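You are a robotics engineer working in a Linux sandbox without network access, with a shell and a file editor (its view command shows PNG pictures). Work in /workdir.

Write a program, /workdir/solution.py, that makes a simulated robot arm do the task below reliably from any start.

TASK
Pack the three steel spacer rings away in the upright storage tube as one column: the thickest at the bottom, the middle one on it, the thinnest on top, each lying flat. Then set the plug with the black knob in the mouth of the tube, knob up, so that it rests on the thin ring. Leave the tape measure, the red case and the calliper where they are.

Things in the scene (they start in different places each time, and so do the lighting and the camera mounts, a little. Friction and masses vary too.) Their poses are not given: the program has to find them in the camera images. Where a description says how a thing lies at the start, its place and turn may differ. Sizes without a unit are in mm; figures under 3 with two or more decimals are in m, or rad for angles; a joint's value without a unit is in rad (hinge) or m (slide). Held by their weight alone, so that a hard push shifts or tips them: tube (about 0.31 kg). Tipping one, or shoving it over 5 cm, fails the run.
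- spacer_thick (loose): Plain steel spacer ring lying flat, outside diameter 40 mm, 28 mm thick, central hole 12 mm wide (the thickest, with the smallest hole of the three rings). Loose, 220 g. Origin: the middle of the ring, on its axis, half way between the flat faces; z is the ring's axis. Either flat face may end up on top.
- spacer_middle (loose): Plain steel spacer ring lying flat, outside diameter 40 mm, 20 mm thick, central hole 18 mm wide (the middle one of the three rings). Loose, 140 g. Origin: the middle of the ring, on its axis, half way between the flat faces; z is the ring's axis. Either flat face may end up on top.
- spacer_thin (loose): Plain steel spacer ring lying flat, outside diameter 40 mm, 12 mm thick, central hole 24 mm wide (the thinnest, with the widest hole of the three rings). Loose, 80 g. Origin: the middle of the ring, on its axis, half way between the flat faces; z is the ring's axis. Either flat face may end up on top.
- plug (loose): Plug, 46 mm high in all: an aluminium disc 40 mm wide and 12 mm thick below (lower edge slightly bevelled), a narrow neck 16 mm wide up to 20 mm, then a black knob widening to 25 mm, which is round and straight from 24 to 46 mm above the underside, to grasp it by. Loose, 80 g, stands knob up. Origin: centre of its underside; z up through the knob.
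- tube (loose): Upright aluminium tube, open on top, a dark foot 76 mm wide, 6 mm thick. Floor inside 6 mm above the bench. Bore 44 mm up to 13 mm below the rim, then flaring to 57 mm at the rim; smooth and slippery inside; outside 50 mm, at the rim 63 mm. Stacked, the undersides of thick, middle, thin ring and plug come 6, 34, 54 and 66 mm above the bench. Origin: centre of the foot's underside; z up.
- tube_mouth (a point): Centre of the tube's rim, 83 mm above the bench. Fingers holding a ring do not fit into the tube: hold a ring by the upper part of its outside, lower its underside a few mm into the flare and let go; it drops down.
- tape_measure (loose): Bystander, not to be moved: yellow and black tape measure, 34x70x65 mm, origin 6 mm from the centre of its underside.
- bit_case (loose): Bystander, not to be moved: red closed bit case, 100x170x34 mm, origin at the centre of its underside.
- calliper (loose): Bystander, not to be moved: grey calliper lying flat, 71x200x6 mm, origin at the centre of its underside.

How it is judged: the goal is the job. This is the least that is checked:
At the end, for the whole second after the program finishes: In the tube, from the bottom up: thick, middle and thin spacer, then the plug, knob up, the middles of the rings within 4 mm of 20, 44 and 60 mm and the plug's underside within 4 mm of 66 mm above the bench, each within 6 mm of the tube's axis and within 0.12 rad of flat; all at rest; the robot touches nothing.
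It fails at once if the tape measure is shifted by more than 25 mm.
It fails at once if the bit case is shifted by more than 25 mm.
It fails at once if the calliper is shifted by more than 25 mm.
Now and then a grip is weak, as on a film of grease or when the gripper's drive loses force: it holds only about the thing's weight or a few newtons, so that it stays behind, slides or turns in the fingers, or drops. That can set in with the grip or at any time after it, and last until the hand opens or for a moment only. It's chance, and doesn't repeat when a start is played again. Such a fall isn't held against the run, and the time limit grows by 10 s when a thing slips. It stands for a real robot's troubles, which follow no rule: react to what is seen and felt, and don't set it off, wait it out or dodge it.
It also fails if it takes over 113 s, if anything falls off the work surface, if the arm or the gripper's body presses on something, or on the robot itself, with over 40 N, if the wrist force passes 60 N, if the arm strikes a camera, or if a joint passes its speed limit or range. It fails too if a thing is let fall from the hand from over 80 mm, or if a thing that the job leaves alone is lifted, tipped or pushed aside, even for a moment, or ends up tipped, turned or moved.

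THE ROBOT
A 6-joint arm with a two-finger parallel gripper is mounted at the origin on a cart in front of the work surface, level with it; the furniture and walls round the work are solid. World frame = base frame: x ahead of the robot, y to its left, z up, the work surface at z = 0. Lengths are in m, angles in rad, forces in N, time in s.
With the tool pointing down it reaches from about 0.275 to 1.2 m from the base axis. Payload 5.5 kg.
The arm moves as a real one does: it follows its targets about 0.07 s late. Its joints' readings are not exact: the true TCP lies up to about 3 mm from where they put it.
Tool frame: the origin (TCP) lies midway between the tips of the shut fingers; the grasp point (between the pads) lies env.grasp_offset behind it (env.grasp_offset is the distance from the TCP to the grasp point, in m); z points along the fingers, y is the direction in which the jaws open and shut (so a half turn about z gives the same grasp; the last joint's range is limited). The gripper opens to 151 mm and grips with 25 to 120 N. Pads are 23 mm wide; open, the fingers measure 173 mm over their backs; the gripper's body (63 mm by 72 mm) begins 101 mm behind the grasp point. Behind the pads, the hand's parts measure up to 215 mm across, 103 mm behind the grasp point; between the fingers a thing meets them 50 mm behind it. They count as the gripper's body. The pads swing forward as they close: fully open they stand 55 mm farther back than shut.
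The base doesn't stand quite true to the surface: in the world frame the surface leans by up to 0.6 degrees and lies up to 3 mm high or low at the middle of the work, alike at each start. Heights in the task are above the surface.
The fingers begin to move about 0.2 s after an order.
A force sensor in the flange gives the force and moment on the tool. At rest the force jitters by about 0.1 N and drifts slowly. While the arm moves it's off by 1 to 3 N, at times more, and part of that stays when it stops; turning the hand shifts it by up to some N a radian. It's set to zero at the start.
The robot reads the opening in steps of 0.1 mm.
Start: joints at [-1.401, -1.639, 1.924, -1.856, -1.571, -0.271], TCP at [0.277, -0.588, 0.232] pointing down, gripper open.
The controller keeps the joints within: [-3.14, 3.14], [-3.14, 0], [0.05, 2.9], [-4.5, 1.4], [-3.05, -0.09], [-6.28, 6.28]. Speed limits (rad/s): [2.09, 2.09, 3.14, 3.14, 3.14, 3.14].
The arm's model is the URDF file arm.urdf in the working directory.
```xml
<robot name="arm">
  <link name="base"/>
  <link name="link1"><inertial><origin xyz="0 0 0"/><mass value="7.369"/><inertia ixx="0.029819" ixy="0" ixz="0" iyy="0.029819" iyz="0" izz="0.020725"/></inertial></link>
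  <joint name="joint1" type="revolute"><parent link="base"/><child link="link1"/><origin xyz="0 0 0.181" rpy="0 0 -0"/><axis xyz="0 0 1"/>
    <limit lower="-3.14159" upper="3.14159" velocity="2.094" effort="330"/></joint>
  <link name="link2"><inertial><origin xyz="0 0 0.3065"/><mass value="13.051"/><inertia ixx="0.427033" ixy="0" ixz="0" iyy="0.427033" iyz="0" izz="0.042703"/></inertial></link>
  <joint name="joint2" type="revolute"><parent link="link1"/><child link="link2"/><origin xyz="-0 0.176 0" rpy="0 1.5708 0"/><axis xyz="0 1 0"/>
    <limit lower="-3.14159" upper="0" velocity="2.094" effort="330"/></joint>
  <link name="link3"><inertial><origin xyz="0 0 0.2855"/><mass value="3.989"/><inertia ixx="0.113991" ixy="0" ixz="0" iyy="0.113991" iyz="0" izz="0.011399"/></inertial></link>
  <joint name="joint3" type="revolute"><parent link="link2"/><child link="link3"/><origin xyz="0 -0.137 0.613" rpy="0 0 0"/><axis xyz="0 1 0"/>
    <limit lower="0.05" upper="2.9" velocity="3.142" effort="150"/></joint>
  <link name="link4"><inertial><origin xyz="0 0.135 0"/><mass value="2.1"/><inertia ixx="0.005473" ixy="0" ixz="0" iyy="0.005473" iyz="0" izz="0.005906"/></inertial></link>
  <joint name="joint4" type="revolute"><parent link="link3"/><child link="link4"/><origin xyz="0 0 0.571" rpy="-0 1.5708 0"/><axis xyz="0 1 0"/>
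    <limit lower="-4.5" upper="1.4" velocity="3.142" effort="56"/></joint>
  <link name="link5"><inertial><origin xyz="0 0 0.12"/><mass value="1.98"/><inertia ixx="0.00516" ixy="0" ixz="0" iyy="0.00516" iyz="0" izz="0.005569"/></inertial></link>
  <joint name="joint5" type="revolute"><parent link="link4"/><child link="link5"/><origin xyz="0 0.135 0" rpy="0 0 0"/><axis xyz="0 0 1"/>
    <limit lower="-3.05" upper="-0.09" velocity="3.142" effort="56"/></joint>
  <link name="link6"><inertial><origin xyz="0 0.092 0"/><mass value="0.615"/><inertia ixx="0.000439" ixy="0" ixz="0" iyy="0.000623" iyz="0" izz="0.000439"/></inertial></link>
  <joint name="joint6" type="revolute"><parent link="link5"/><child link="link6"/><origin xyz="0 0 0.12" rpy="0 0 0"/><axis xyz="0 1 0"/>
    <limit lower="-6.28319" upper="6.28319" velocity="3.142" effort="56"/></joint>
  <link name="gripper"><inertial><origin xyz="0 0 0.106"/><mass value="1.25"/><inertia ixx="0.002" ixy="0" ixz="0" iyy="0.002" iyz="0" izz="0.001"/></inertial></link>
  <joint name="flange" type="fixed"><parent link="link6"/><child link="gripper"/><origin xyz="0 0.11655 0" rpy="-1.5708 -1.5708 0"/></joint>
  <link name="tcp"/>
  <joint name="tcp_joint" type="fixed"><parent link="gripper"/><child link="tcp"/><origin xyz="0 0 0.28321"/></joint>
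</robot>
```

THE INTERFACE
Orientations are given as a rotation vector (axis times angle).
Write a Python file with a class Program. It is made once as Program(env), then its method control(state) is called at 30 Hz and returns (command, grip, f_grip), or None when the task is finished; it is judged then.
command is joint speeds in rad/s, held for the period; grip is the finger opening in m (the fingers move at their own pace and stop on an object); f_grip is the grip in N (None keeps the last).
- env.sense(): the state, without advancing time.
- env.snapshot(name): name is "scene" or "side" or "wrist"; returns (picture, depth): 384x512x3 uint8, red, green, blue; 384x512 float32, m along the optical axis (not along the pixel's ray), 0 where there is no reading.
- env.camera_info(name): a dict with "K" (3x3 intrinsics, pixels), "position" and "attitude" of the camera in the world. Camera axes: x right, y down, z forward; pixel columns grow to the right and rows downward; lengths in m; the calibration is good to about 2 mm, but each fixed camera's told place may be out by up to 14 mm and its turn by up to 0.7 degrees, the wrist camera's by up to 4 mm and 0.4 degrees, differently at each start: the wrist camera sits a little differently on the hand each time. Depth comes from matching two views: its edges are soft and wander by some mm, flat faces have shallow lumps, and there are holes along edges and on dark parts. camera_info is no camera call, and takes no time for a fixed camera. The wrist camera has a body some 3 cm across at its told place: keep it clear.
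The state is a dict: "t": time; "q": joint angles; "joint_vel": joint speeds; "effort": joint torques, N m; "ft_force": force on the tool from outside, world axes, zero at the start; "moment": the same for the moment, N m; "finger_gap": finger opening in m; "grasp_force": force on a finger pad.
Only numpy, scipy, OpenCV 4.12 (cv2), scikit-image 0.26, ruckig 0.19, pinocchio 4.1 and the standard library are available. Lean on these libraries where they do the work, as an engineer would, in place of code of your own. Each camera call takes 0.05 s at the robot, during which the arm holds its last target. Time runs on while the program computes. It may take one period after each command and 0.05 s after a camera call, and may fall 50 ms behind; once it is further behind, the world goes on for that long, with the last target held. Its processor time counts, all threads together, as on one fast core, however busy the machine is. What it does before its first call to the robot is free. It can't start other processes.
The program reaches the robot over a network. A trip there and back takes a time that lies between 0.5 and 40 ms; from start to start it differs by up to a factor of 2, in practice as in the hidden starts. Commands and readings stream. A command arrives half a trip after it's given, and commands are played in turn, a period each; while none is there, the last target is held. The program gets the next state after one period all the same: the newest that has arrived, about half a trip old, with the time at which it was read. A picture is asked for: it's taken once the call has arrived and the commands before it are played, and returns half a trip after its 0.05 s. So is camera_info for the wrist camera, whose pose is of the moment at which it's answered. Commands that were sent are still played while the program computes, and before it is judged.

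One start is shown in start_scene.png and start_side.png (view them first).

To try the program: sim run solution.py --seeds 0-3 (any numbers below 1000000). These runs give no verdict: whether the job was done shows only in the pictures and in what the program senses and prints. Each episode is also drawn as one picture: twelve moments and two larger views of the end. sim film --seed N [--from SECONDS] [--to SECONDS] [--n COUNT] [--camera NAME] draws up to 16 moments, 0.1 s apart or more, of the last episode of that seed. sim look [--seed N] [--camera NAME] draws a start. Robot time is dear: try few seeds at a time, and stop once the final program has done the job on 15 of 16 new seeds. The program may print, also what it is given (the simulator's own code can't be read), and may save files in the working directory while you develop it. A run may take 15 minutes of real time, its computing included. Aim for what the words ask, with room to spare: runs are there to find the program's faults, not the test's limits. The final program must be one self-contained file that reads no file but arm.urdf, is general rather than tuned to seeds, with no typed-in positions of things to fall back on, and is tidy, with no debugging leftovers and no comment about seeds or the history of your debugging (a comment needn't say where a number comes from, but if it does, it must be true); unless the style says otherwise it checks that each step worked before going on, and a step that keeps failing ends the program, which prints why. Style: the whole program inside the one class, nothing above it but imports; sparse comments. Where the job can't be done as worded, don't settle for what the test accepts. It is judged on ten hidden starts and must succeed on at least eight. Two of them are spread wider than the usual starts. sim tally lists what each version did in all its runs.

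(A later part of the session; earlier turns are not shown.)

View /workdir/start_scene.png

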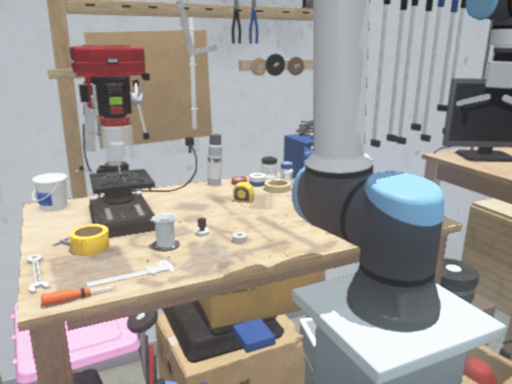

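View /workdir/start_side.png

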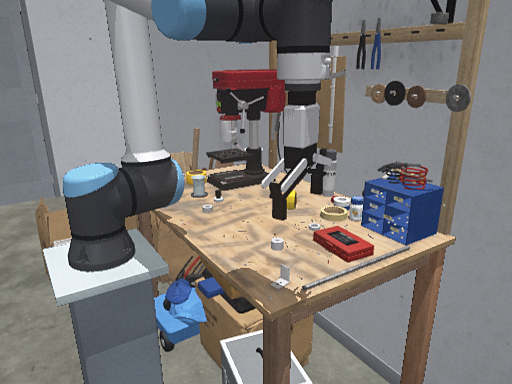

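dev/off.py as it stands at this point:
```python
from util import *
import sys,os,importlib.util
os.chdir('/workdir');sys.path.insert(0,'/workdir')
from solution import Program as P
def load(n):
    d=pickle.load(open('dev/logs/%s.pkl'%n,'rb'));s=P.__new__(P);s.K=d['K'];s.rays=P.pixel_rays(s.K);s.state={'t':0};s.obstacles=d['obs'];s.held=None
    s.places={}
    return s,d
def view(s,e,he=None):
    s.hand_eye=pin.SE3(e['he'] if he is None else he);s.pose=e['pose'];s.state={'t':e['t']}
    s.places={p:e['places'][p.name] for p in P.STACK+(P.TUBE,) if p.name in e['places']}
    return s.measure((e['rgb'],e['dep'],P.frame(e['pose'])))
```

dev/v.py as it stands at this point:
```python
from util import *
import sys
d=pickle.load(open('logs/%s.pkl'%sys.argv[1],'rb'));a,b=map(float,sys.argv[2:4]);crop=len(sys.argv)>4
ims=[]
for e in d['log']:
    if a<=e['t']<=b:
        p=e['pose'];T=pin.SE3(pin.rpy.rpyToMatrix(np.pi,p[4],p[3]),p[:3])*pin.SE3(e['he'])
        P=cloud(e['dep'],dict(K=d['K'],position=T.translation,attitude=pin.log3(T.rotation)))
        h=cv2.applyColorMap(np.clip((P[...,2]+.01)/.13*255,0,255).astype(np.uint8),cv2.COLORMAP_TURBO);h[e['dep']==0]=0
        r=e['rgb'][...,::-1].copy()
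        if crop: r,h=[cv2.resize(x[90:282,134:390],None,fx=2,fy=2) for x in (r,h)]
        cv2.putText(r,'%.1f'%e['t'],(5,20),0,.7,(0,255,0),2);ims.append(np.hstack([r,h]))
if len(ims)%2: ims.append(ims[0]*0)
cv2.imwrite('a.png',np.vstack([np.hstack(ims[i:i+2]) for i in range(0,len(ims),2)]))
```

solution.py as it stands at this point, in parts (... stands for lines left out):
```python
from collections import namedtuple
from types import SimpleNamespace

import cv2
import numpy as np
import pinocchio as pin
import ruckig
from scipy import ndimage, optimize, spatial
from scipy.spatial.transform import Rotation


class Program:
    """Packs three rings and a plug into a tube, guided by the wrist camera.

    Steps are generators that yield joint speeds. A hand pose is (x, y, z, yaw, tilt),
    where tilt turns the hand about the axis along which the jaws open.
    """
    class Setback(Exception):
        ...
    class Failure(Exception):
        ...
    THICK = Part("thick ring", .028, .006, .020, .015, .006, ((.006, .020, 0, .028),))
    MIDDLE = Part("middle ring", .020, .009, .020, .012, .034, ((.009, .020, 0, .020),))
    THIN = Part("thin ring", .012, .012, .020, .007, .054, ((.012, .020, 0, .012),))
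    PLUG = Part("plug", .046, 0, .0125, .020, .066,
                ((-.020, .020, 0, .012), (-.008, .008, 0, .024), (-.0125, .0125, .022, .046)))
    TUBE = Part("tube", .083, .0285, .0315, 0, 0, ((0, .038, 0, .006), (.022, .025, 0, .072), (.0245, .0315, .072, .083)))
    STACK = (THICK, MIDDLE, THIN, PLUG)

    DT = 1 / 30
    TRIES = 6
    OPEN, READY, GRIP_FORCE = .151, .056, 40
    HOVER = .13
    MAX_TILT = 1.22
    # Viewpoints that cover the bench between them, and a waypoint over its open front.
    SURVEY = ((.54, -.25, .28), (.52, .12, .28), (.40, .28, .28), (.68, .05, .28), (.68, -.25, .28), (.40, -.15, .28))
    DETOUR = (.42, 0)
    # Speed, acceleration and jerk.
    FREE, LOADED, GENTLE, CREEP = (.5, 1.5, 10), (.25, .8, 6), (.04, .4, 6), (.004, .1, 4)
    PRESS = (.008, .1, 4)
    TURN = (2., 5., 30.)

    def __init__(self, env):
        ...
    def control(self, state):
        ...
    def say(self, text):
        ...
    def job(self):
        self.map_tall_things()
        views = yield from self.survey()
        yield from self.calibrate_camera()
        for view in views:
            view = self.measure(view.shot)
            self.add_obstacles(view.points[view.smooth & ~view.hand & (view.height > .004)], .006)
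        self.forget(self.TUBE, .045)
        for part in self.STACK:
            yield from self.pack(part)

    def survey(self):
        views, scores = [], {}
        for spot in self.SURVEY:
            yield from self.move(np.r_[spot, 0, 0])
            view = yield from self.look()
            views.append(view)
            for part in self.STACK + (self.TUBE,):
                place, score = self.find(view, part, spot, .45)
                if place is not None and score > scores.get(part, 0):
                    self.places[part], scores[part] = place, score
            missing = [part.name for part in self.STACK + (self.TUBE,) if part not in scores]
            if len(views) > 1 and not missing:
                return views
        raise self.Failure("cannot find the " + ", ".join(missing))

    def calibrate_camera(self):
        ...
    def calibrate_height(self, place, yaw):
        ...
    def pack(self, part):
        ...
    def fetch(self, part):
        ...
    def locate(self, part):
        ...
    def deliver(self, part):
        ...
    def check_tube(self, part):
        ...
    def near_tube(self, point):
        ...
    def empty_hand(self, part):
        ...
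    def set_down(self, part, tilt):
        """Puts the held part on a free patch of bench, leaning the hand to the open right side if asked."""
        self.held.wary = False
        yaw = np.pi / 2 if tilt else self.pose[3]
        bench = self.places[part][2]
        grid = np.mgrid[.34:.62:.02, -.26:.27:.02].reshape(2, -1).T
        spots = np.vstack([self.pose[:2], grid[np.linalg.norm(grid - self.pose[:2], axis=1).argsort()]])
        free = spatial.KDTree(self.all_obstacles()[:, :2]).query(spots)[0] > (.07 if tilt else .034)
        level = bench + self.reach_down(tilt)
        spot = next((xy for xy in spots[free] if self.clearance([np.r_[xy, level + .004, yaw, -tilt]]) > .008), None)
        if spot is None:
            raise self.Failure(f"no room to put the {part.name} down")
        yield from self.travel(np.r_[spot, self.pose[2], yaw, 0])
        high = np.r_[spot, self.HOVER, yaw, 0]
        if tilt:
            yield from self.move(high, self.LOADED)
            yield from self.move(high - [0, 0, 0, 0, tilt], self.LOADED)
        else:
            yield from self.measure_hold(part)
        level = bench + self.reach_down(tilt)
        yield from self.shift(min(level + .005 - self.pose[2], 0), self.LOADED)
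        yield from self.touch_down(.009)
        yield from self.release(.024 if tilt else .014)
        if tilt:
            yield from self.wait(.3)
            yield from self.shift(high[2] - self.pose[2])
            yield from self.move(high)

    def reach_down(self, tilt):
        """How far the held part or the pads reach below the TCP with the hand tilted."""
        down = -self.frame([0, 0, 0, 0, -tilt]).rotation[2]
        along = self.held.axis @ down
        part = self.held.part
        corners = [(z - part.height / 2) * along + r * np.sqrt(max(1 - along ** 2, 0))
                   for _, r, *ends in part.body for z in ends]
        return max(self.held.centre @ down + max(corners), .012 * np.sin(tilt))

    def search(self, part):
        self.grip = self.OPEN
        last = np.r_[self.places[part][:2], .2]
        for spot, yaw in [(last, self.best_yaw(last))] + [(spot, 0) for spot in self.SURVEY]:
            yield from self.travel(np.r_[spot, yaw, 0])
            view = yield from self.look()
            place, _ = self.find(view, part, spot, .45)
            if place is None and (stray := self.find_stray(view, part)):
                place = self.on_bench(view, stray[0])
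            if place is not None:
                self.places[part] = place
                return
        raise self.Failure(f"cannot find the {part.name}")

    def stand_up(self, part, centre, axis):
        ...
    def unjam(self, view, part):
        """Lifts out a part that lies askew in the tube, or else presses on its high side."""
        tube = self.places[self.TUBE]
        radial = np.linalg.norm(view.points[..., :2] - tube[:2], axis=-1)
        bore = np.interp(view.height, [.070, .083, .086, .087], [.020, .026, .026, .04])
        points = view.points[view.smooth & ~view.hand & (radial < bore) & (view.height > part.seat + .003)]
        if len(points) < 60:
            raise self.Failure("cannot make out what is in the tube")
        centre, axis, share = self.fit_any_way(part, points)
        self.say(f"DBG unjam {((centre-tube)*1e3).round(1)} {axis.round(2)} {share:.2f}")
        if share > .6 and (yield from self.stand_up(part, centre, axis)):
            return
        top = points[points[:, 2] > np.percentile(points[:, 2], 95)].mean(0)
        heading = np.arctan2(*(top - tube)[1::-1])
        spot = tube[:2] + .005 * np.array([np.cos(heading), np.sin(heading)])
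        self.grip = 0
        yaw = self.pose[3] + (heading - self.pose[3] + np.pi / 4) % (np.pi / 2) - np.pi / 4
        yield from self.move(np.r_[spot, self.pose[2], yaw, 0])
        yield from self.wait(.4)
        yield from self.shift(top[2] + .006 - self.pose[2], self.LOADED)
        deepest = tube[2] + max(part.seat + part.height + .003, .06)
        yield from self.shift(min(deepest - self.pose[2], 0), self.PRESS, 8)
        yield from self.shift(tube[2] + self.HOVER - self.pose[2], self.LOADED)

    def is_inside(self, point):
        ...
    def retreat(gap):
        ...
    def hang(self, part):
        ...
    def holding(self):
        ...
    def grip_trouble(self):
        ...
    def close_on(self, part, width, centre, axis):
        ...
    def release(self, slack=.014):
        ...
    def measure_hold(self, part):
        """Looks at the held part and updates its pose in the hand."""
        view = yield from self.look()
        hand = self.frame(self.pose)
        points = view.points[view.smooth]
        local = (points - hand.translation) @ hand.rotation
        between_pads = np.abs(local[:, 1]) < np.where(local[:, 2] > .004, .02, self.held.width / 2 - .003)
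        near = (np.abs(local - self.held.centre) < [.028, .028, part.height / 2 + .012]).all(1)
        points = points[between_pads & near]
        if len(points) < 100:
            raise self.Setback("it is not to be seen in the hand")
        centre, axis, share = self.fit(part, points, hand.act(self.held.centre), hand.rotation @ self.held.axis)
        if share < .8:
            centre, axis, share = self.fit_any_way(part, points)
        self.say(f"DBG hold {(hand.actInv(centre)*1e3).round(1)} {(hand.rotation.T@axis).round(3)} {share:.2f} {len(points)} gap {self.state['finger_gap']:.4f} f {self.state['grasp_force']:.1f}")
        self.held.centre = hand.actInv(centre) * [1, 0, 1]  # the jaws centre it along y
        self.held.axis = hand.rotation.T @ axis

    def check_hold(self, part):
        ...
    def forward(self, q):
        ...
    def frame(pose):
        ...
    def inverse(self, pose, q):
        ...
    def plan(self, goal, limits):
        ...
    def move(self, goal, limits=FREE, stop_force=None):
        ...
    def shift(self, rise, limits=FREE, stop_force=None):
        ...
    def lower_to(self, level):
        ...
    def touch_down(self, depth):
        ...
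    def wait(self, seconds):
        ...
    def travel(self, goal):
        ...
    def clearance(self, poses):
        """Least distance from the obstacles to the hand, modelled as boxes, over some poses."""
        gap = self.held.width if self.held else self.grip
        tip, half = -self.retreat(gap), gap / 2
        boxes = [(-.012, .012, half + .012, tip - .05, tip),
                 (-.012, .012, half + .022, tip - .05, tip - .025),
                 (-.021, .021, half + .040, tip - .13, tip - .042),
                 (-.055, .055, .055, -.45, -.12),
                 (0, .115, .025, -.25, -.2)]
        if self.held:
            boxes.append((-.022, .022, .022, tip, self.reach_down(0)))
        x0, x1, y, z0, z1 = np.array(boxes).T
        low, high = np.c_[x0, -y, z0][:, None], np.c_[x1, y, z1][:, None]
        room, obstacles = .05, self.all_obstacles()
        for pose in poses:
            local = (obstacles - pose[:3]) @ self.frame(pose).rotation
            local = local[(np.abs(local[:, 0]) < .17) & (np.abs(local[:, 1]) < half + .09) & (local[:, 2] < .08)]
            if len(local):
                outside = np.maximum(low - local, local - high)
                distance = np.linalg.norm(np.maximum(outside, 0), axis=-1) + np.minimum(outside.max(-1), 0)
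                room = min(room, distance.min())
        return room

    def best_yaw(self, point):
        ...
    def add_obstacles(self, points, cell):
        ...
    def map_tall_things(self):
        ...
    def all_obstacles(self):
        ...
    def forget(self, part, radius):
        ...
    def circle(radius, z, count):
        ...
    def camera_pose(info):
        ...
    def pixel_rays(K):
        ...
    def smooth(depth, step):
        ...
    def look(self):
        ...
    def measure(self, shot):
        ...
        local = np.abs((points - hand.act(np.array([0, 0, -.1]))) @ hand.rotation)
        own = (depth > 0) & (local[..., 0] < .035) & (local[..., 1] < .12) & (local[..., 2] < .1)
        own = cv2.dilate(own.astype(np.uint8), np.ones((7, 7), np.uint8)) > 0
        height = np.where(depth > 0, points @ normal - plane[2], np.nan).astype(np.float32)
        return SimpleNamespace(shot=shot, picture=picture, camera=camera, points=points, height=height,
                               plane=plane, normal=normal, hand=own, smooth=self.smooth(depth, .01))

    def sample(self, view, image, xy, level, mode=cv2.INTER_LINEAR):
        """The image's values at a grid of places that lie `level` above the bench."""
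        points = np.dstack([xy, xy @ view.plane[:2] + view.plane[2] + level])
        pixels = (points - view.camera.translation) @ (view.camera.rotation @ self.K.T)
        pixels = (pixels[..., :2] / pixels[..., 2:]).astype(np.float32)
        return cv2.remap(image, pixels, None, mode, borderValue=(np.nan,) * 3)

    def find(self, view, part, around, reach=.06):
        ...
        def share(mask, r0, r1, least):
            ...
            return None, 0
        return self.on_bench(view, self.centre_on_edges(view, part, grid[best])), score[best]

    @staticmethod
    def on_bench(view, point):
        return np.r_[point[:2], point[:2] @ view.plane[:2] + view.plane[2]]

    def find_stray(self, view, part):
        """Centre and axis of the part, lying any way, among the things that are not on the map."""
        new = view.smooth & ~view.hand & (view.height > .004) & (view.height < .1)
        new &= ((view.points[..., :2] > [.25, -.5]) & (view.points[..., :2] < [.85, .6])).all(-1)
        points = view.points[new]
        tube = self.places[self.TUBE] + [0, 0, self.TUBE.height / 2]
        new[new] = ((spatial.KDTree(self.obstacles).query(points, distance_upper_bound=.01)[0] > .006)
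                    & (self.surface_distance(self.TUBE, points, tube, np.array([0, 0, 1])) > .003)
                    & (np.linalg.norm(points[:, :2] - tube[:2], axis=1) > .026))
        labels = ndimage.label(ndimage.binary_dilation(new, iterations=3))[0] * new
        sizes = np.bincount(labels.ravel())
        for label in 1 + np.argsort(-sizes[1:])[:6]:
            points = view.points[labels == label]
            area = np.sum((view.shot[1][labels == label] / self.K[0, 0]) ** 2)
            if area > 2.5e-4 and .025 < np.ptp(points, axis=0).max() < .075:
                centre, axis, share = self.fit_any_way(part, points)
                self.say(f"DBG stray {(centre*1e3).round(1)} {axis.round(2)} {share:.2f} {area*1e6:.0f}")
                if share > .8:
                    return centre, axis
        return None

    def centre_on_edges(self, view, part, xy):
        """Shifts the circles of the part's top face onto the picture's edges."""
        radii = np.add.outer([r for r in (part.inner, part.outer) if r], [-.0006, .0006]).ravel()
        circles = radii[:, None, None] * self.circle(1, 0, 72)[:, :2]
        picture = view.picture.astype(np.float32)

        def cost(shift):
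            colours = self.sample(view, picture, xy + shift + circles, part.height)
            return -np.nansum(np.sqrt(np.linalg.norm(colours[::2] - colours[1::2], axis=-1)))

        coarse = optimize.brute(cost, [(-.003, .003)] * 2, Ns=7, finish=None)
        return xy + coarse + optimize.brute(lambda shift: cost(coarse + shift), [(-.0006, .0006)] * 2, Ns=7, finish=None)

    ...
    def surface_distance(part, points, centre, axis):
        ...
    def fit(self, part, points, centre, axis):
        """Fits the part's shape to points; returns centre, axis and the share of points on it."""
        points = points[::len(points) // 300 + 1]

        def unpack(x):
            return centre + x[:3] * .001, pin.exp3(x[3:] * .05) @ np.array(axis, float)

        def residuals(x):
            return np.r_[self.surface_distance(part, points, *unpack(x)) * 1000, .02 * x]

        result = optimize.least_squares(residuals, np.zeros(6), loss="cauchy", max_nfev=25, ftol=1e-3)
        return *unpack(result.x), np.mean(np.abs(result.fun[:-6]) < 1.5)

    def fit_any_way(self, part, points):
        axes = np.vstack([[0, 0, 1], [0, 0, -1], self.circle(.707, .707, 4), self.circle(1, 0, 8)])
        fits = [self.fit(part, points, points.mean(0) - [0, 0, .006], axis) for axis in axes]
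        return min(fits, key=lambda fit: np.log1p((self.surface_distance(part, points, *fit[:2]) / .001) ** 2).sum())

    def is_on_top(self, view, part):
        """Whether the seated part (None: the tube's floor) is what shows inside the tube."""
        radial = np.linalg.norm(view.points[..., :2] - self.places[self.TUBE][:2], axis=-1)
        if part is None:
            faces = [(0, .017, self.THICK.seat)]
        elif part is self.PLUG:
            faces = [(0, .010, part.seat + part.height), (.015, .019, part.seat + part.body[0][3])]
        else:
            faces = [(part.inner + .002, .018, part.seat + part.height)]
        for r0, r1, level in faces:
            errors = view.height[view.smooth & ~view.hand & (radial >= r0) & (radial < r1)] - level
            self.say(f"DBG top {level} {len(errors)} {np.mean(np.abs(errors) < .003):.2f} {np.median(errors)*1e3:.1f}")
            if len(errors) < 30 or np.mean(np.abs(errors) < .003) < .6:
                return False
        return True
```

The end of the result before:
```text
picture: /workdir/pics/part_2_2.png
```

```bash
cd /workdir; cat > dev/ed.py <<'E'
s=open('/workdir/solution.py').read()
def between(a,b,new):
    global s
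    i=s.index(a);j=s.index(b,i);s=s[:i]+new+s[j:]
def rep(a,b):
    global s
    assert s.count(a)==1,a
    s=s.replace(a,b)
def save(): open('/workdir/solution.py','w').write(s)
E
cd dev; python3 - <<'E'
from ed import *
between("    def find_stray(","    def centre_on_edges",'''    def find_stray(self, view, part):
        """Centre and axis of the part, lying any way, among the things that are not on the map."""
        new = view.smooth & ~view.hand & (view.height > .005) & (view.height < .1)
        new &= ((view.points[..., :2] > [.25, -.5]) & (view.points[..., :2] < [.85, .6])).all(-1)
        new &= np.linalg.norm(view.points[..., :2] - self.places[self.TUBE][:2], axis=-1) > .027
        mapped, known = np.zeros((600, 600)), self.all_obstacles()
        np.maximum.at(mapped, tuple((known[:, :2] / .004 + 300).astype(int).T), known[:, 2] * (known[:, 2] != self.TUBE.height))
        points = view.points[new]
        new[new] = points[:, 2] > ndimage.maximum_filter(mapped, 3)[tuple((points[:, :2] / .004 + 300).astype(int).T)] + .004
        labels = ndimage.label(ndimage.binary_dilation(new, iterations=3))[0] * new
        sizes = np.bincount(labels.ravel())
        for label in 1 + np.argsort(-sizes[1:])[:6]:
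            points = view.points[labels == label]
            area = np.sum((view.shot[1][labels == label] / self.K[0, 0]) ** 2)
            if area > 2.5e-4 and .025 < np.ptp(points, axis=0).max() < .075:
                centre, axis, score = self.fit_any_way(view, part, points)
                self.say(f"DBG stray {(centre*1e3).round(1)} {axis.round(2)} {score:.2f} {area*1e6:.0f}")
                if score > .75:
                    return centre, axis
        return None

''')
rep(" * (known[:, 2] != self.TUBE.height))",")")
rep("mapped, known = np.zeros((600, 600)), self.all_obstacles()","mapped, known = np.zeros((600, 600)), self.obstacles")
rep("""        new &= np.linalg.norm(view.points[..., :2] - self.places[self.TUBE][:2], axis=-1) > .027
""","""        tube_radius = np.interp(view.height, [.009, .01, .06, .075], [.041, .028, .028, .036])
        new &= np.linalg.norm(view.points[..., :2] - self.places[self.TUBE][:2], axis=-1) > tube_radius
""")
between("    def fit_any_way(","    def is_on_top",'''    def fit_any_way(self, view, part, points):
        """Fits from many starts. A fit scores by the points it explains and by not filling seen space."""
        top = np.percentile(points[:, 2], 97)
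        axes = np.vstack([[0, 0, 1], [0, 0, -1], self.circle(.707, .707, 4), self.circle(1, 0, 8)])
        fits = []
        for axis in axes:
            start = np.r_[points[:, :2].mean(0), top - self.extent(part, axis[2])]
            centre, axis, share = self.fit(part, points, start, axis)
            turn = pin.Quaternion.FromTwoVectors(np.array([0., 0, 1]), axis).matrix()
            shell = np.vstack([self.circle(r - .002, z - part.height / 2, 16)
                               for _, r, z0, z1 in part.body for z in (z0 + .002, z1 - .002)])
            pixels, distances = self.project(view, (shell @ turn.T + centre)[None])
            seen = cv2.remap(view.shot[1], pixels, None, cv2.INTER_NEAREST)
            fits.append((centre, axis, share - np.mean(seen > distances + .003)))
        return max(fits, key=lambda fit: fit[2])

    @staticmethod
    def extent(part, along):
        """How far the part reaches from its centre in a direction with cosine `along` to its axis."""
        across = np.sqrt(max(1 - along ** 2, 0))
        return max((z - part.height / 2) * along + r * across for _, r, *ends in part.body for z in ends)

''')
between("        along = self.held.axis @ down","\n    def search",'''        reach = self.held.centre @ down + self.extent(self.held.part, self.held.axis @ down)
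        return max(reach, .012 * np.sin(tilt))
''')
between("    def sample(","    def find(",'''    def project(self, view, points):
        pixels = (points - view.camera.translation) @ (view.camera.rotation @ self.K.T)
        return (pixels[..., :2] / pixels[..., 2:]).astype(np.float32), pixels[..., 2]

    def sample(self, view, image, xy, level, mode=cv2.INTER_LINEAR):
        """The image's values at a grid of places that lie `level` above the bench."""
        pixels, _ = self.project(view, np.dstack([xy, xy @ view.plane[:2] + view.plane[2] + level]))
        return cv2.remap(image, pixels, None, mode, borderValue=(np.nan,) * 3)

''')
import ed
ed.s=ed.s.replace("self.fit_any_way(part, points)","self.fit_any_way(view, part, points)")
save()
E
cat > e.py <<'E'
from off import *
import time
s,d=load(sys.argv[1]);part=P.STACK[int(sys.argv[2])]
for e in d['log']:
    if float(sys.argv[3])<e['t']<float(sys.argv[4]):
        v=view(s,e);t=time.time();s.find_stray(v,part);print('   ',round(time.time()-t,2))
E
python3 e.py 21964309 0 23 49
```

View /workdir/pics/part_2_2.png

```text
[ 23.8 s] DBG stray [ 459.6 -130.3   21. ] [0.01 1.   0.01] 0.99 1048
    0.28
[ 24.9 s] DBG stray [ 458.9 -130.5   20.5] [-0.03  1.    0.  ] 0.97 903
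    0.22
[ 27.7 s] DBG stray [ 459.3 -128.8   21.6] [0.09 1.   0.01] 0.84 867
    0.26
[ 29.4 s] DBG stray [ 458.8 -131.2   21.8] [-0.02 -1.    0.01] 0.90 1159
    0.2
[ 31.7 s] DBG stray [ 459.9 -129.9   21. ] [ 0.   -1.    0.03] 0.95 891
    0.23
[ 33.1 s] DBG stray [ 460.  -129.3   21.8] [-0.03 -1.    0.03] 0.96 1159
    0.26
[ 34.3 s] DBG stray [ 459.6 -130.7   20.8] [ 0.01 -1.    0.01] 0.94 880
    0.26
[ 35.7 s] DBG stray [ 460.  -129.4   21.6] [-0.02 -1.    0.01] 0.96 1173
    0.45
[ 37.3 s] DBG stray [ 459.8 -129.2   20.6] [ 0.02 -1.    0.04] 0.85 870
    0.43
[ 38.6 s] DBG stray [ 459.8 -129.4   21.9] [-0.04 -1.    0.01] 0.93 1192
    0.5
[ 39.8 s] DBG stray [ 459.7 -132.2   20.8] [-0.03  1.    0.01] 0.84 845
    0.48
[ 41.1 s] DBG stray [ 460.  -129.1   21.7] [ 0.02  1.   -0.01] 0.96 1166
    0.47
[ 42.1 s] DBG stray [ 459.4 -129.9   21.6] [-0.04 -1.    0.03] 0.90 615
    0.48
    0.07
[ 44.9 s] DBG stray [ 794.6 -180.8    7.2] [-0.16 -0.98 -0.06] 0.83 475
    0.48
[ 46.9 s] DBG stray [ 458.7 -129.3   21.6] [ 0.06  1.   -0.  ] 0.87 862
    0.43
[ 48.6 s] DBG stray [ 458.5 -131.1   21.8] [ 0.03  1.   -0.  ] 0.93 1232
    0.47
```

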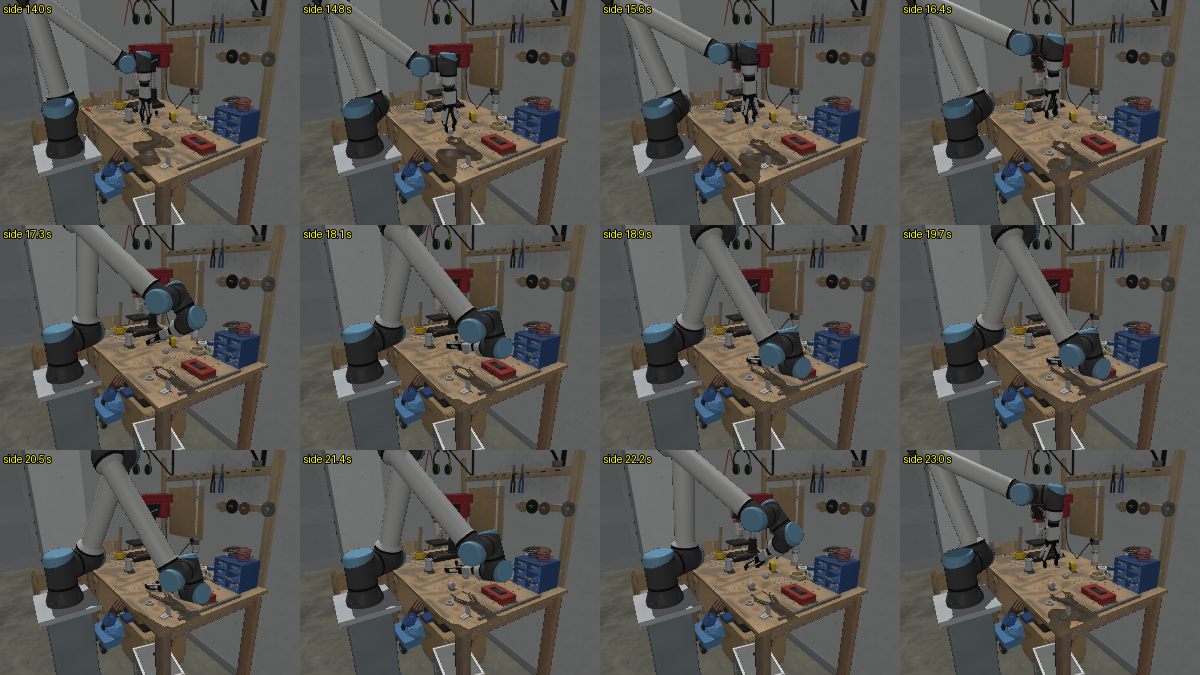

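```bash
cd /workdir/dev; python3 - <<'E'
from ed import *
rep("""                if score > .75:
""","""                bottom = centre[2] - self.extent(part, -axis[2])
                if score > .75 and bottom > self.on_bench(view, centre)[2] - .004:
""")
save()
E
cd ..; for v in "A part in (s.THICK,s.PLUG)" "B part in (s.MIDDLE,s.THIN)"; do n=${v%% *}; c=${v#* }; (cat solution.py dev/wrap.txt; sed "s/if part is s.MIDDLE or.*/if $c:/" dev/side.txt) > dev/run_$n.py; done; sim run dev/run_A.py --seeds 2 | grep -vE 'DBG top .* (0.9.|1.00) |DBG find'; sim run dev/run_B.py --seeds 4 | grep -vE 'DBG top .* (0.9.|1.00) |DBG find'
```

```text
seed 2: ran (110.22 s, 1.9 s of it while the program computed)
  peaks (forces smoothed over 0.04 s; joint_speed as a share of its limit): {'wrist_N': 16.91, 'joint_speed': 0.7}
  printed:
    [ 13.2 s] DBG hold [-0.2 -0.2 -2.9] [ 0.004 -0.003 -1.   ] 0.99 2747 gap 0.0374 f 40.9
    [ 22.7 s] TEST laid down thick ring
    [ 23.1 s] DBG stray [ 459.6 -130.7   20.8] [ 0.01  1.   -0.01] 0.96 1056
    [ 23.1 s] thick ring leans by 90 degrees
    [ 40.7 s] DBG hold [-0.5 -0.4 -2.8] [ 0.002 -0.    -1.   ] 0.98 2774 gap 0.0374 f 40.9
    [ 43.3 s] DBG hold [-0.7 -0.3 -2.9] [ 0.001  0.004 -1.   ] 0.98 2739 gap 0.0374 f 40.9
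    [ 46.0 s] thick ring is seated
    [ 49.5 s] DBG hold [-0.5 -0.4 -3.8] [-0.    -0.005 -1.   ] 0.99 2230 gap 0.0372 f 40.8
    [ 52.1 s] DBG hold [-0.5 -0.1 -3.8] [ 0.008  0.001 -1.   ] 0.99 2144 gap 0.0372 f 40.8
    [ 54.6 s] middle ring is seated
    [ 58.6 s] DBG hold [-0.8  0.2 -2.7] [-0.002 -0.001 -1.   ] 0.98 1463 gap 0.0367 f 40.8
    [ 61.8 s] DBG hold [-0.8 -0.3 -2.8] [ 0.005  0.003 -1.   ] 0.99 1353 gap 0.0367 f 40.8
    [ 64.3 s] thin ring is seated
    [ 67.7 s] DBG hold [-1.  -0.1  2.6] [ 0.009  0.008 -1.   ] 0.99 1757 gap 0.0220 f 40.2
    [ 76.7 s] TEST laid down plug
    [ 77.0 s] DBG stray [686.4 162.5  19.4] [0.04 0.79 0.61] 0.24 1171
    [ 77.0 s] DBG stray [741.   66.8  36.9] [-0.2  -0.94  0.29] 0.41 354
    [ 78.1 s] DBG stray [744.   55.4  40.7] [ 0.02 -0.2  -0.98] 0.37 2449
    [ 78.1 s] DBG stray [687.  157.6  22.9] [-0.04  0.95  0.31] 0.26 1146
    [ 82.2 s] DBG stray [686.9 158.7  16.5] [ 0.01 -0.98 -0.2 ] 0.92 739
    [ 84.4 s] DBG stray [686.9 158.2  17.4] [-0.03 -0.98 -0.2 ] 0.97 911
    [ 84.4 s] plug leans by 102 degrees
    [102.1 s] DBG hold [-1.   0.2  2.5] [ 0.01   0.002 -1.   ] 0.99 1671 gap 0.0220 f 40.2
    [104.5 s] DBG hold [-1.  -0.1  2.5] [ 0.008  0.003 -1.   ] 0.98 1661 gap 0.0220 f 40.2
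    [105.5 s] DBG hold [-0.9 -0.2  2.5] [ 0.007  0.02  -1.   ] 0.98 1772 gap 0.0220 f 40.2
    [108.7 s] plug is seated
    [108.7 s] done: the column is packed
    dev/logs/22000941.pkl hand_eye [  96.9   -4.2 -223. ] {'thick ring': [482.0, 218.2, 1.3], 'middle ring': [475.8, 222.2, 1.2], 'thin ring': [475.8, 222.2, 1.8], 'plug': [475.8, 222.3, 0.9], 'tube': [475.8, 222.2, 0.5]}
seed 2 drawn, picture: /workdir/pics/film_13_2.png
1 run
seed 4: ran (63.38 s, 1.29 s of it while the program computed)
  peaks (forces smoothed over 0.04 s; joint_speed as a share of its limit): {'wrist_N': 13.76, 'joint_speed': 0.65}
  printed:
    [ 15.1 s] DBG hold [-0.3 -0.2 -3.1] [-0.003 -0.001 -1.   ] 0.98 2694 gap 0.0375 f 41.0
    [ 17.7 s] DBG hold [-0.3  0.2 -3.1] [ 0.008  0.004 -1.   ] 0.98 2617 gap 0.0375 f 41.0
    [ 20.3 s] thick ring is seated
    [ 23.4 s] DBG hold [-0.2 -0.1 -4.1] [ 0.003 -0.003 -1.   ] 0.99 2196 gap 0.0372 f 41.2
    [ 35.4 s] TEST laid down middle ring
    [ 35.8 s] DBG stray [557.9 203.9  20.4] [ 0.04 -1.    0.01] 0.98 762
    [ 35.8 s] middle ring leans by 90 degrees
    [ 53.8 s] DBG hold [-0.2  0.1 -4.1] [-0.003  0.002 -1.   ] 0.99 2191 gap 0.0371 f 40.9
    [ 56.0 s] DBG hold [-0.4 -0.2 -4.1] [ 0.004 -0.001 -1.   ] 1.00 2081 gap 0.0371 f 40.9
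    [ 58.5 s] middle ring is seated
    [ 62.0 s] DBG hold [-0.5 -0.2 -3. ] [-0.006  0.006 -1.   ] 0.99 1439 gap 0.0367 f 40.8
    [ 62.0 s] giving up: no room to put the thin ring down
    dev/logs/22021271.pkl hand_eye [  93.2   -4.5 -226.8] {'thick ring': [698.5, 90.7, 1.0], 'thin ring': [473.0, -119.0, 1.3], 'plug': [419.6, 222.8, 0.9], 'middle ring': [696.5, 91.1, 0.8], 'tube': [696.5, 91.1, 1.0]}
seed 4 drawn, picture: /workdir/pics/film_14_4.png
1 run
```

```bash
cd /workdir/dev; python3 v.py 22000941 76 85
```

View /workdir/dev/a.png

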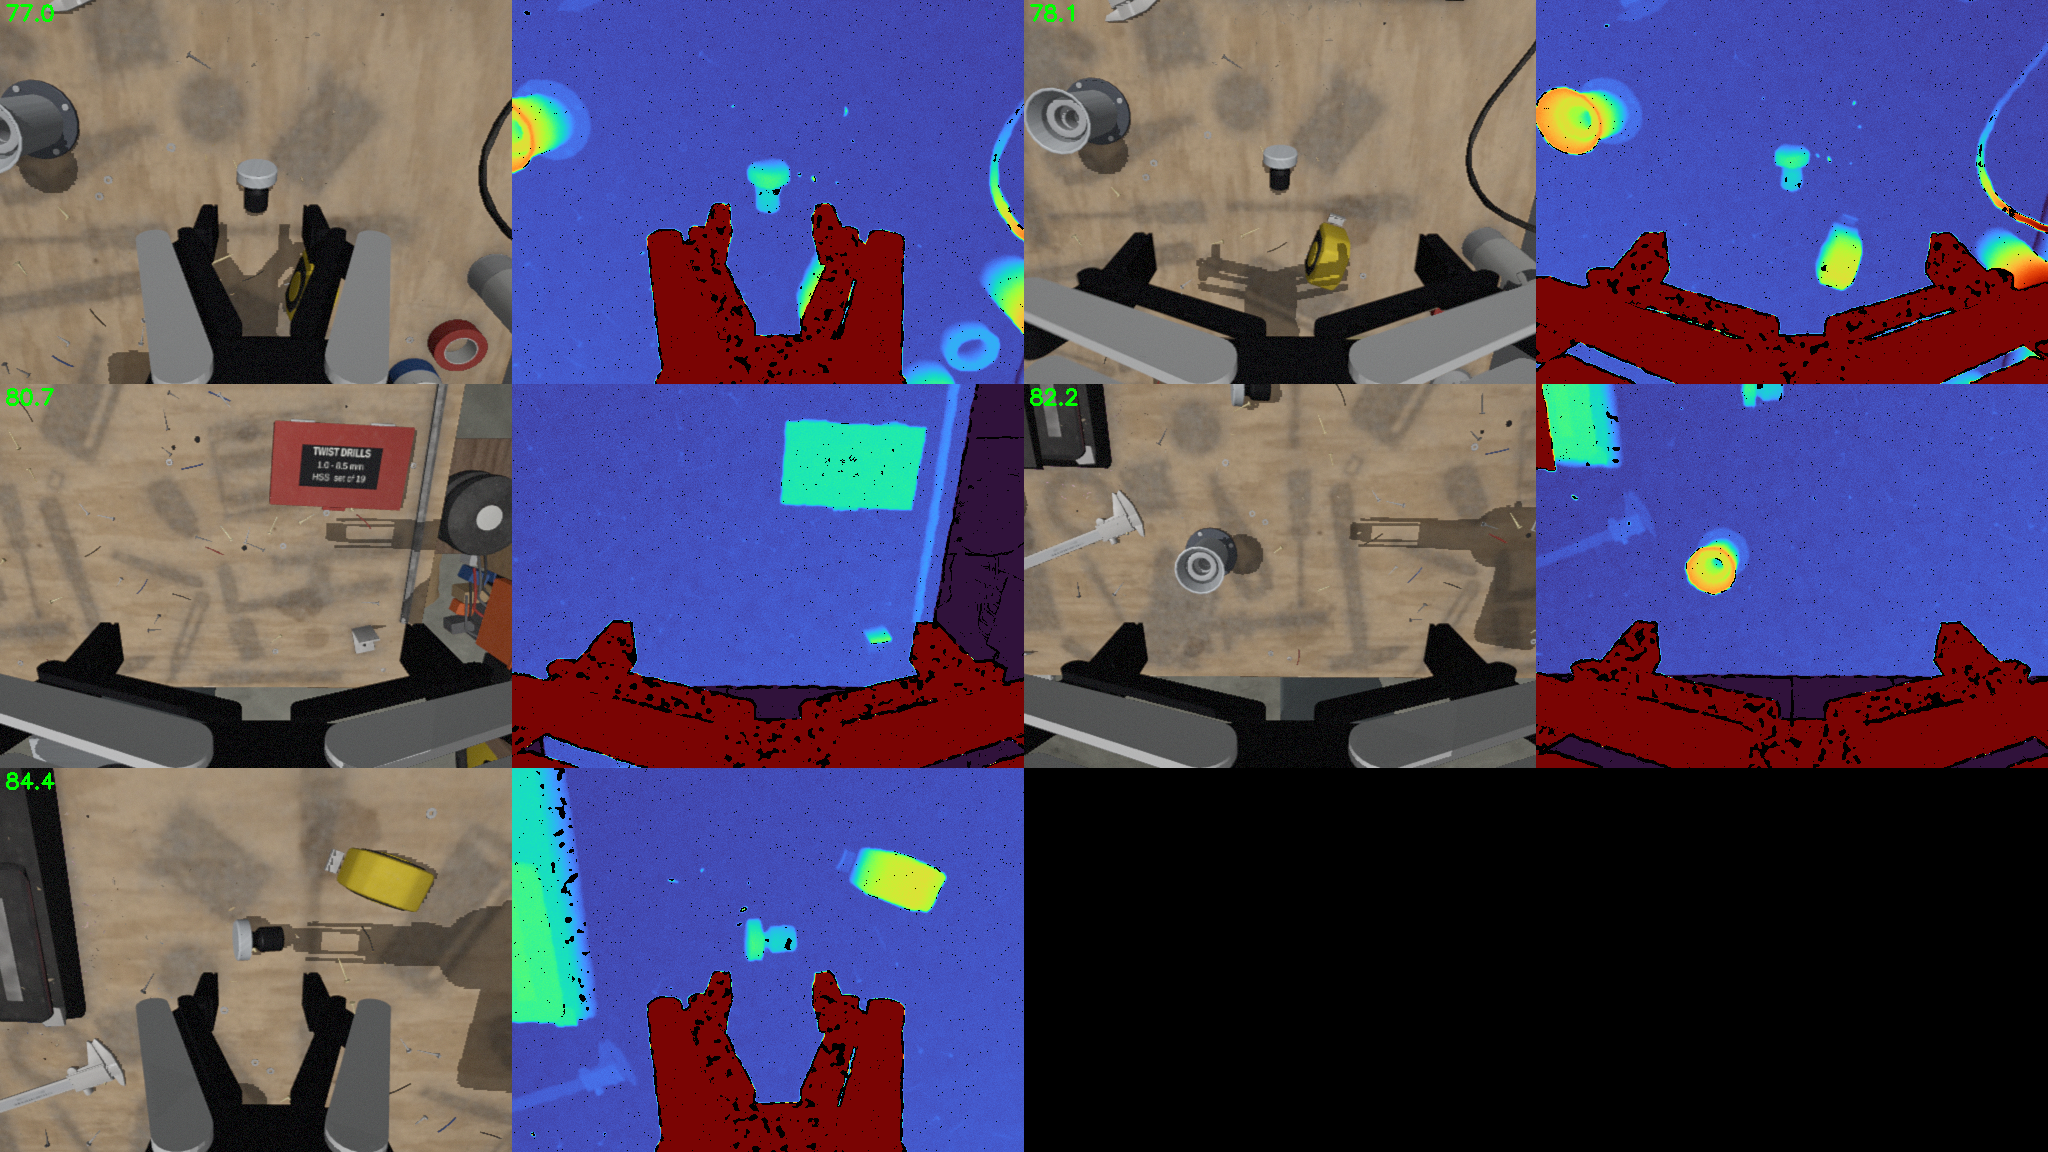

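```bash
cd /workdir/dev; python3 - <<'E'
from ed import *
rep("""((.54, -.25, .28), (.52, .12, .28), (.40, .28, .28), (.68, .05, .28), (.68, -.25, .28), (.40, -.15, .28))""",
"""((.50, -.25, .28), (.68, -.18, .28), (.66, .10, .28), (.45, .20, .28), (.38, .34, .28), (.40, -.10, .28))""")
rep("len(views) > 1 and","len(views) >= 4 and")
rep("""            self.add_obstacles(view.points[view.smooth & ~view.hand & (view.height > .004)], .006)
""","""            self.add_obstacles(view.points[self.raised(view)], .006)
""")
rep("""        new = view.smooth & ~view.hand & (view.height > .005) & (view.height < .1)
""","""        new = self.raised(view) & (view.height < .1)
""")
rep("    def project(",'''    @staticmethod
    def raised(view):
        """Pixels of things that stand on the bench, without the depth camera's specks."""
        mask = morphology.remove_small_objects(~view.hand & (view.height > .0045), max_size=60)
        return mask & view.smooth

    def project(''')
rep("from scipy.spatial.transform import Rotation\n","from scipy.spatial.transform import Rotation\nfrom skimage import morphology\n")
rep("""        result = optimize.least_squares(residuals, np.zeros(6), loss="cauchy", max_nfev=25, ftol=1e-3)
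        return *unpack(result.x), np.mean(np.abs(result.fun[:-6]) < 1.5)
""","""        x = np.zeros(6)
        for scale in (4, 1):
            x = optimize.least_squares(residuals, x, loss="cauchy", f_scale=scale, max_nfev=20, ftol=2e-3).x
        return *unpack(x), np.mean(np.abs(residuals(x)[:-6]) < 1.5)
""")
rep("""            start = np.r_[points[:, :2].mean(0), top - self.extent(part, axis[2])]
""","""            start = np.r_[middle, top - self.extent(part, axis[2])]
""")
rep("""        top = np.percentile(points[:, 2], 97)
""","""        low, high = np.percentile(points, [2, 98], axis=0)
        middle, top = (low + high)[:2] / 2, high[2]
""")
rep("""                 (-.055, .055, .055, -.45, -.12),
""","""                 (-.040, .040, .040, -.28, -.12),
                 (-.060, .060, .060, -.46, -.28),
""")
between("        yaw = np.pi / 2 if tilt","        yield from self.travel(np.r_[spot, self.pose[2]","""        bench = self.places[part][2]
        grid = np.mgrid[.34:.67:.02, -.3:.31:.02].reshape(2, -1).T
        spots = np.vstack([self.pose[:2], grid[np.linalg.norm(grid - self.pose[:2], axis=1).argsort()]])
        free = spatial.KDTree(self.all_obstacles()[:, :2]).query(spots)[0] > (.06 if tilt else .034)
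        level = bench + self.reach_down(tilt) + .004
        options = (np.r_[xy, level, yaw, -tilt] for xy in spots[free]
                   for yaw in (np.radians([90, 70]) if tilt else [self.pose[3]]))
        choice = next((pose for pose in options if self.clearance([pose]) > .01), None)
        if choice is None:
            raise self.Failure(f"no room to put the {part.name} down")
        spot, yaw = choice[:2], choice[3]
""")
save()
E
python3 e.py 22000941 3 76 85;python3 e.py 21964309 0 23 35; python3 e.py 22021271 1 35 36
```

```text
[ 77.0 s] DBG stray [686.9 158.4  17.5] [-0.03 -0.98 -0.22] 0.98 1173
    0.28
[ 78.1 s] DBG stray [744.9  55.3  40.6] [-0.01 -0.18 -0.98] 0.41 2387
[ 78.1 s] DBG stray [686.3 158.6  17.2] [ 0.   -0.98 -0.21] 0.95 1153
    0.6
    0.03
[ 82.2 s] DBG stray [686.8 158.3  16.3] [ 0.02 -0.98 -0.2 ] 0.91 736
    0.28
[ 84.4 s] DBG stray [746.8  53.   41.4] [-0.04 -0.11 -0.99] 0.44 2296
[ 84.4 s] DBG stray [687.  158.4  17.4] [-0.01 -0.98 -0.21] 0.97 913
    0.56
[ 23.8 s] DBG stray [ 459.6 -130.3   20.9] [0.01 1.   0.  ] 0.97 1050
    0.25
[ 24.9 s] DBG stray [ 458.9 -130.5   20.4] [ 0.03 -1.   -0.02] 0.93 904
    0.22
[ 27.7 s] DBG stray [ 459.3 -128.8   21.6] [0.09 1.   0.01] 0.84 867
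    0.25
[ 29.4 s] DBG stray [ 458.7 -131.1   21.5] [0.03 1.   0.  ] 0.89 1163
    0.22
[ 31.7 s] DBG stray [ 460.  -130.2   20.9] [ 0.    1.   -0.02] 0.98 884
    0.22
[ 33.1 s] DBG stray [ 460.1 -129.3   21.7] [ 0.02  1.   -0.01] 0.97 1155
    0.25
[ 34.3 s] DBG stray [ 459.6 -130.6   20.8] [ 0.01 -1.    0.02] 0.93 877
    0.26
[ 35.8 s] DBG stray [557.9 203.9  20.4] [-0.04  1.   -0.01] 0.98 765
    0.23
```

```bash
cd /workdir; cat > dev/drop.txt <<'E'

_Q=Program
class Program(_Q):
    """Test rig: lets each part go once, off-centre over the rim."""
    OFF=OFFSETS
    def deliver(s,part):
        d=s.OFF.pop(part.name,None)
        if d is None:
            return (yield from super().deliver(part))
        tube=s.places[s.TUBE];z=tube[2]+.083+s.hang(part)+.012
        away=s.pose[:2]-tube[:2];away/=np.linalg.norm(away)
        yield from s.travel(np.r_[tube[:2]+away*.075,z,s.pose[3],0])
        yield from s.move(np.r_[tube[:2]+away*d,z,s.pose[3],0],s.LOADED)
        s.say('TEST drop')
        g=s.grip;s.grip=s.held.width+.006
        yield from s.wait(.15); s.grip=g
        yield from s.wait(.6)
        yield from s.move(np.r_[tube[:2],z,s.pose[3],0],s.LOADED)
        raise s.Setback('TEST still held')
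E
mk(){ (cat solution.py dev/wrap.txt; sed "s/OFFSETS/$1/" dev/drop.txt) > dev/run_drop.py; }; mk "{'middle ring':.014,'thin ring':.016,'plug':.016}"; sim run dev/run_drop.py --seeds 3 | grep -vE 'DBG top .* (0.9.|1.00) |DBG hold'
```

```text
seed 3: ran (53.98 s, 2.33 s of it while the program computed)
  peaks (forces smoothed over 0.04 s; joint_speed as a share of its limit): {'wrist_N': 12.51, 'joint_speed': 0.62}
  printed:
    [  1.5 s] DBG find thick ring 0.94 [ 0.532 -0.242]
    [  1.5 s] DBG find plug 0.97 [ 0.548 -0.088]
    [  1.5 s] DBG find tube 0.86 [ 0.478 -0.004]
    [  2.9 s] DBG find thick ring 0.95 [ 0.532 -0.244]
    [  2.9 s] DBG find middle ring 0.68 [0.48  0.146]
    [  2.9 s] DBG find thin ring 0.99 [0.62  0.108]
    [  2.9 s] DBG find plug 0.94 [ 0.552 -0.088]
    [  4.5 s] DBG find thick ring 0.93 [ 0.532 -0.244]
    [  4.5 s] DBG find middle ring 0.96 [0.482 0.146]
    [  4.5 s] DBG find thin ring 0.99 [0.62  0.108]
    [  4.5 s] DBG find plug 0.95 [ 0.552 -0.086]
    [  4.5 s] DBG find tube 0.86 [ 0.48  -0.004]
    [  6.1 s] DBG find middle ring 0.92 [0.48  0.146]
    [  6.1 s] DBG find thin ring 0.61 [0.62  0.108]
    [  6.1 s] DBG find plug 0.98 [ 0.548 -0.086]
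    [  6.1 s] DBG find tube 0.85 [ 0.478 -0.004]
    [ 10.6 s] DBG find tube 0.97 [ 0.477 -0.006]
    [ 10.6 s] DBG find tube 0.95 [ 0.479 -0.003]
    [ 12.0 s] DBG find thick ring 0.98 [ 0.532 -0.242]
    [ 21.5 s] DBG find tube 0.97 [ 0.477 -0.002]
    [ 21.5 s] thick ring is seated
    [ 22.6 s] DBG find middle ring 0.99 [0.479 0.147]
    [ 27.0 s] TEST drop
    [ 28.0 s] middle ring: it slipped out of the fingers
    [ 29.4 s] DBG find tube 0.96 [ 0.476 -0.003]
    [ 29.4 s] DBG top 0.054000000000000006 732 0.24 11.0
    [ 29.4 s] DBG top 0.034 955 0.01 31.5
    [ 29.6 s] DBG find tube 0.97 [ 0.476 -0.003]
    [ 29.6 s] DBG top 0.054000000000000006 723 0.23 11.0
    [ 29.6 s] DBG top 0.034 946 0.01 31.5
    [ 29.8 s] DBG find tube 0.97 [ 0.476 -0.003]
    [ 29.8 s] DBG top 0.054000000000000006 732 0.25 11.0
    [ 29.8 s] DBG top 0.034 954 0.01 31.7
    [ 29.8 s] DBG unjam [-0.8 -0.2 54.5] [0.1  0.76 0.64] 0.99
    [ 29.8 s] middle ring leans by 50 degrees
    [ 33.5 s] middle ring: it lay askew in the tube
    [ 34.4 s] DBG find tube 0.96 [ 0.477 -0.003]
    [ 34.4 s] DBG top 0.054000000000000006 744 0.23 10.8
    [ 34.4 s] DBG top 0.034 978 0.01 31.4
    [ 34.6 s] DBG find tube 0.96 [ 0.477 -0.003]
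    [ 34.6 s] DBG top 0.054000000000000006 751 0.23 10.8
    [ 34.6 s] DBG top 0.034 987 0.01 31.2
    [ 34.8 s] DBG find tube 0.97 [ 0.477 -0.003]
    [ 34.8 s] DBG top 0.054000000000000006 746 0.23 10.7
    [ 34.8 s] DBG top 0.034 983 0.01 31.2
    [ 34.8 s] DBG unjam [-0.6 -0.5 54.5] [0.11 0.75 0.65] 0.98
    [ 34.8 s] middle ring leans by 50 degrees
    [ 38.4 s] middle ring: it lay askew in the tube
    [ 39.2 s] DBG find tube 0.98 [ 0.476 -0.003]
    [ 39.2 s] DBG top 0.054000000000000006 723 0.23 11.0
    [ 39.2 s] DBG top 0.034 954 0.01 31.5
    [ 39.4 s] DBG find tube 0.97 [ 0.476 -0.003]
    [ 39.4 s] DBG top 0.054000000000000006 729 0.24 10.8
    [ 39.4 s] DBG top 0.034 964 0.01 31.4
    [ 39.6 s] DBG find tube 0.98 [ 0.476 -0.003]
    [ 39.6 s] DBG top 0.054000000000000006 730 0.24 10.7
    [ 39.6 s] DBG top 0.034 959 0.01 31.2
    [ 39.6 s] DBG unjam [-0.8 -0.2 54.3] [-0.13 -0.75 -0.64] 0.98
    [ 39.6 s] middle ring leans by 50 degrees
    [ 43.2 s] middle ring: it lay askew in the tube
    [ 44.0 s] DBG find tube 0.97 [ 0.476 -0.003]
    [ 44.0 s] DBG top 0.054000000000000006 733 0.23 10.5
    [ 44.0 s] DBG top 0.034 969 0.01 31.0
    [ 44.2 s] DBG find tube 0.96 [ 0.476 -0.003]
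    [ 44.2 s] DBG top 0.054000000000000006 766 0.24 10.6
    [ 44.2 s] DBG top 0.034 1005 0.01 31.1
    [ 44.5 s] DBG find tube 0.97 [ 0.476 -0.003]
    [ 44.5 s] DBG top 0.054000000000000006 745 0.23 10.7
    [ 44.5 s] DBG top 0.034 971 0.01 31.4
    [ 44.5 s] DBG unjam [-0.5 -0.2 54.2] [0.13 0.75 0.65] 0.99
    [ 44.5 s] middle ring leans by 49 degrees
    [ 47.8 s] middle ring: it lay askew in the tube
    [ 48.6 s] DBG find tube 0.97 [ 0.476 -0.003]
    [ 48.6 s] DBG top 0.054000000000000006 738 0.23 10.5
    [ 48.6 s] DBG top 0.034 972 0.01 31.0
    [ 48.9 s] DBG find tube 0.97 [ 0.476 -0.003]
    [ 48.9 s] DBG top 0.054000000000000006 742 0.24 10.7
    [ 48.9 s] DBG top 0.034 983 0.01 31.3
    [ 49.1 s] DBG find tube 0.96 [ 0.476 -0.003]
    [ 49.1 s] DBG top 0.054000000000000006 742 0.24 10.4
    [ 49.1 s] DBG top 0.034 972 0.01 31.1
    [ 49.1 s] DBG unjam [-0.6 -0.2 54.1] [0.12 0.74 0.66] 0.99
    [ 49.1 s] middle ring leans by 49 degrees
    [ 52.3 s] middle ring: it lay askew in the tube
    [ 52.7 s] giving up: the middle ring is not in the tube after 6 tries
    dev/logs/22050996.pkl hand_eye [  93.6   -4.7 -222.8] {'thick ring': [477.5, -3.9, 1.9], 'plug': [549.6, -89.6, 0.2], 'tube': [476.3, -4.1, 0.9], 'thin ring': [619.6, 107.4, 0.7], 'middle ring': [476.9, 9.2, 0.7]}
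seed 3 drawn, picture: /workdir/pics/film_15_3.png
1 run
```

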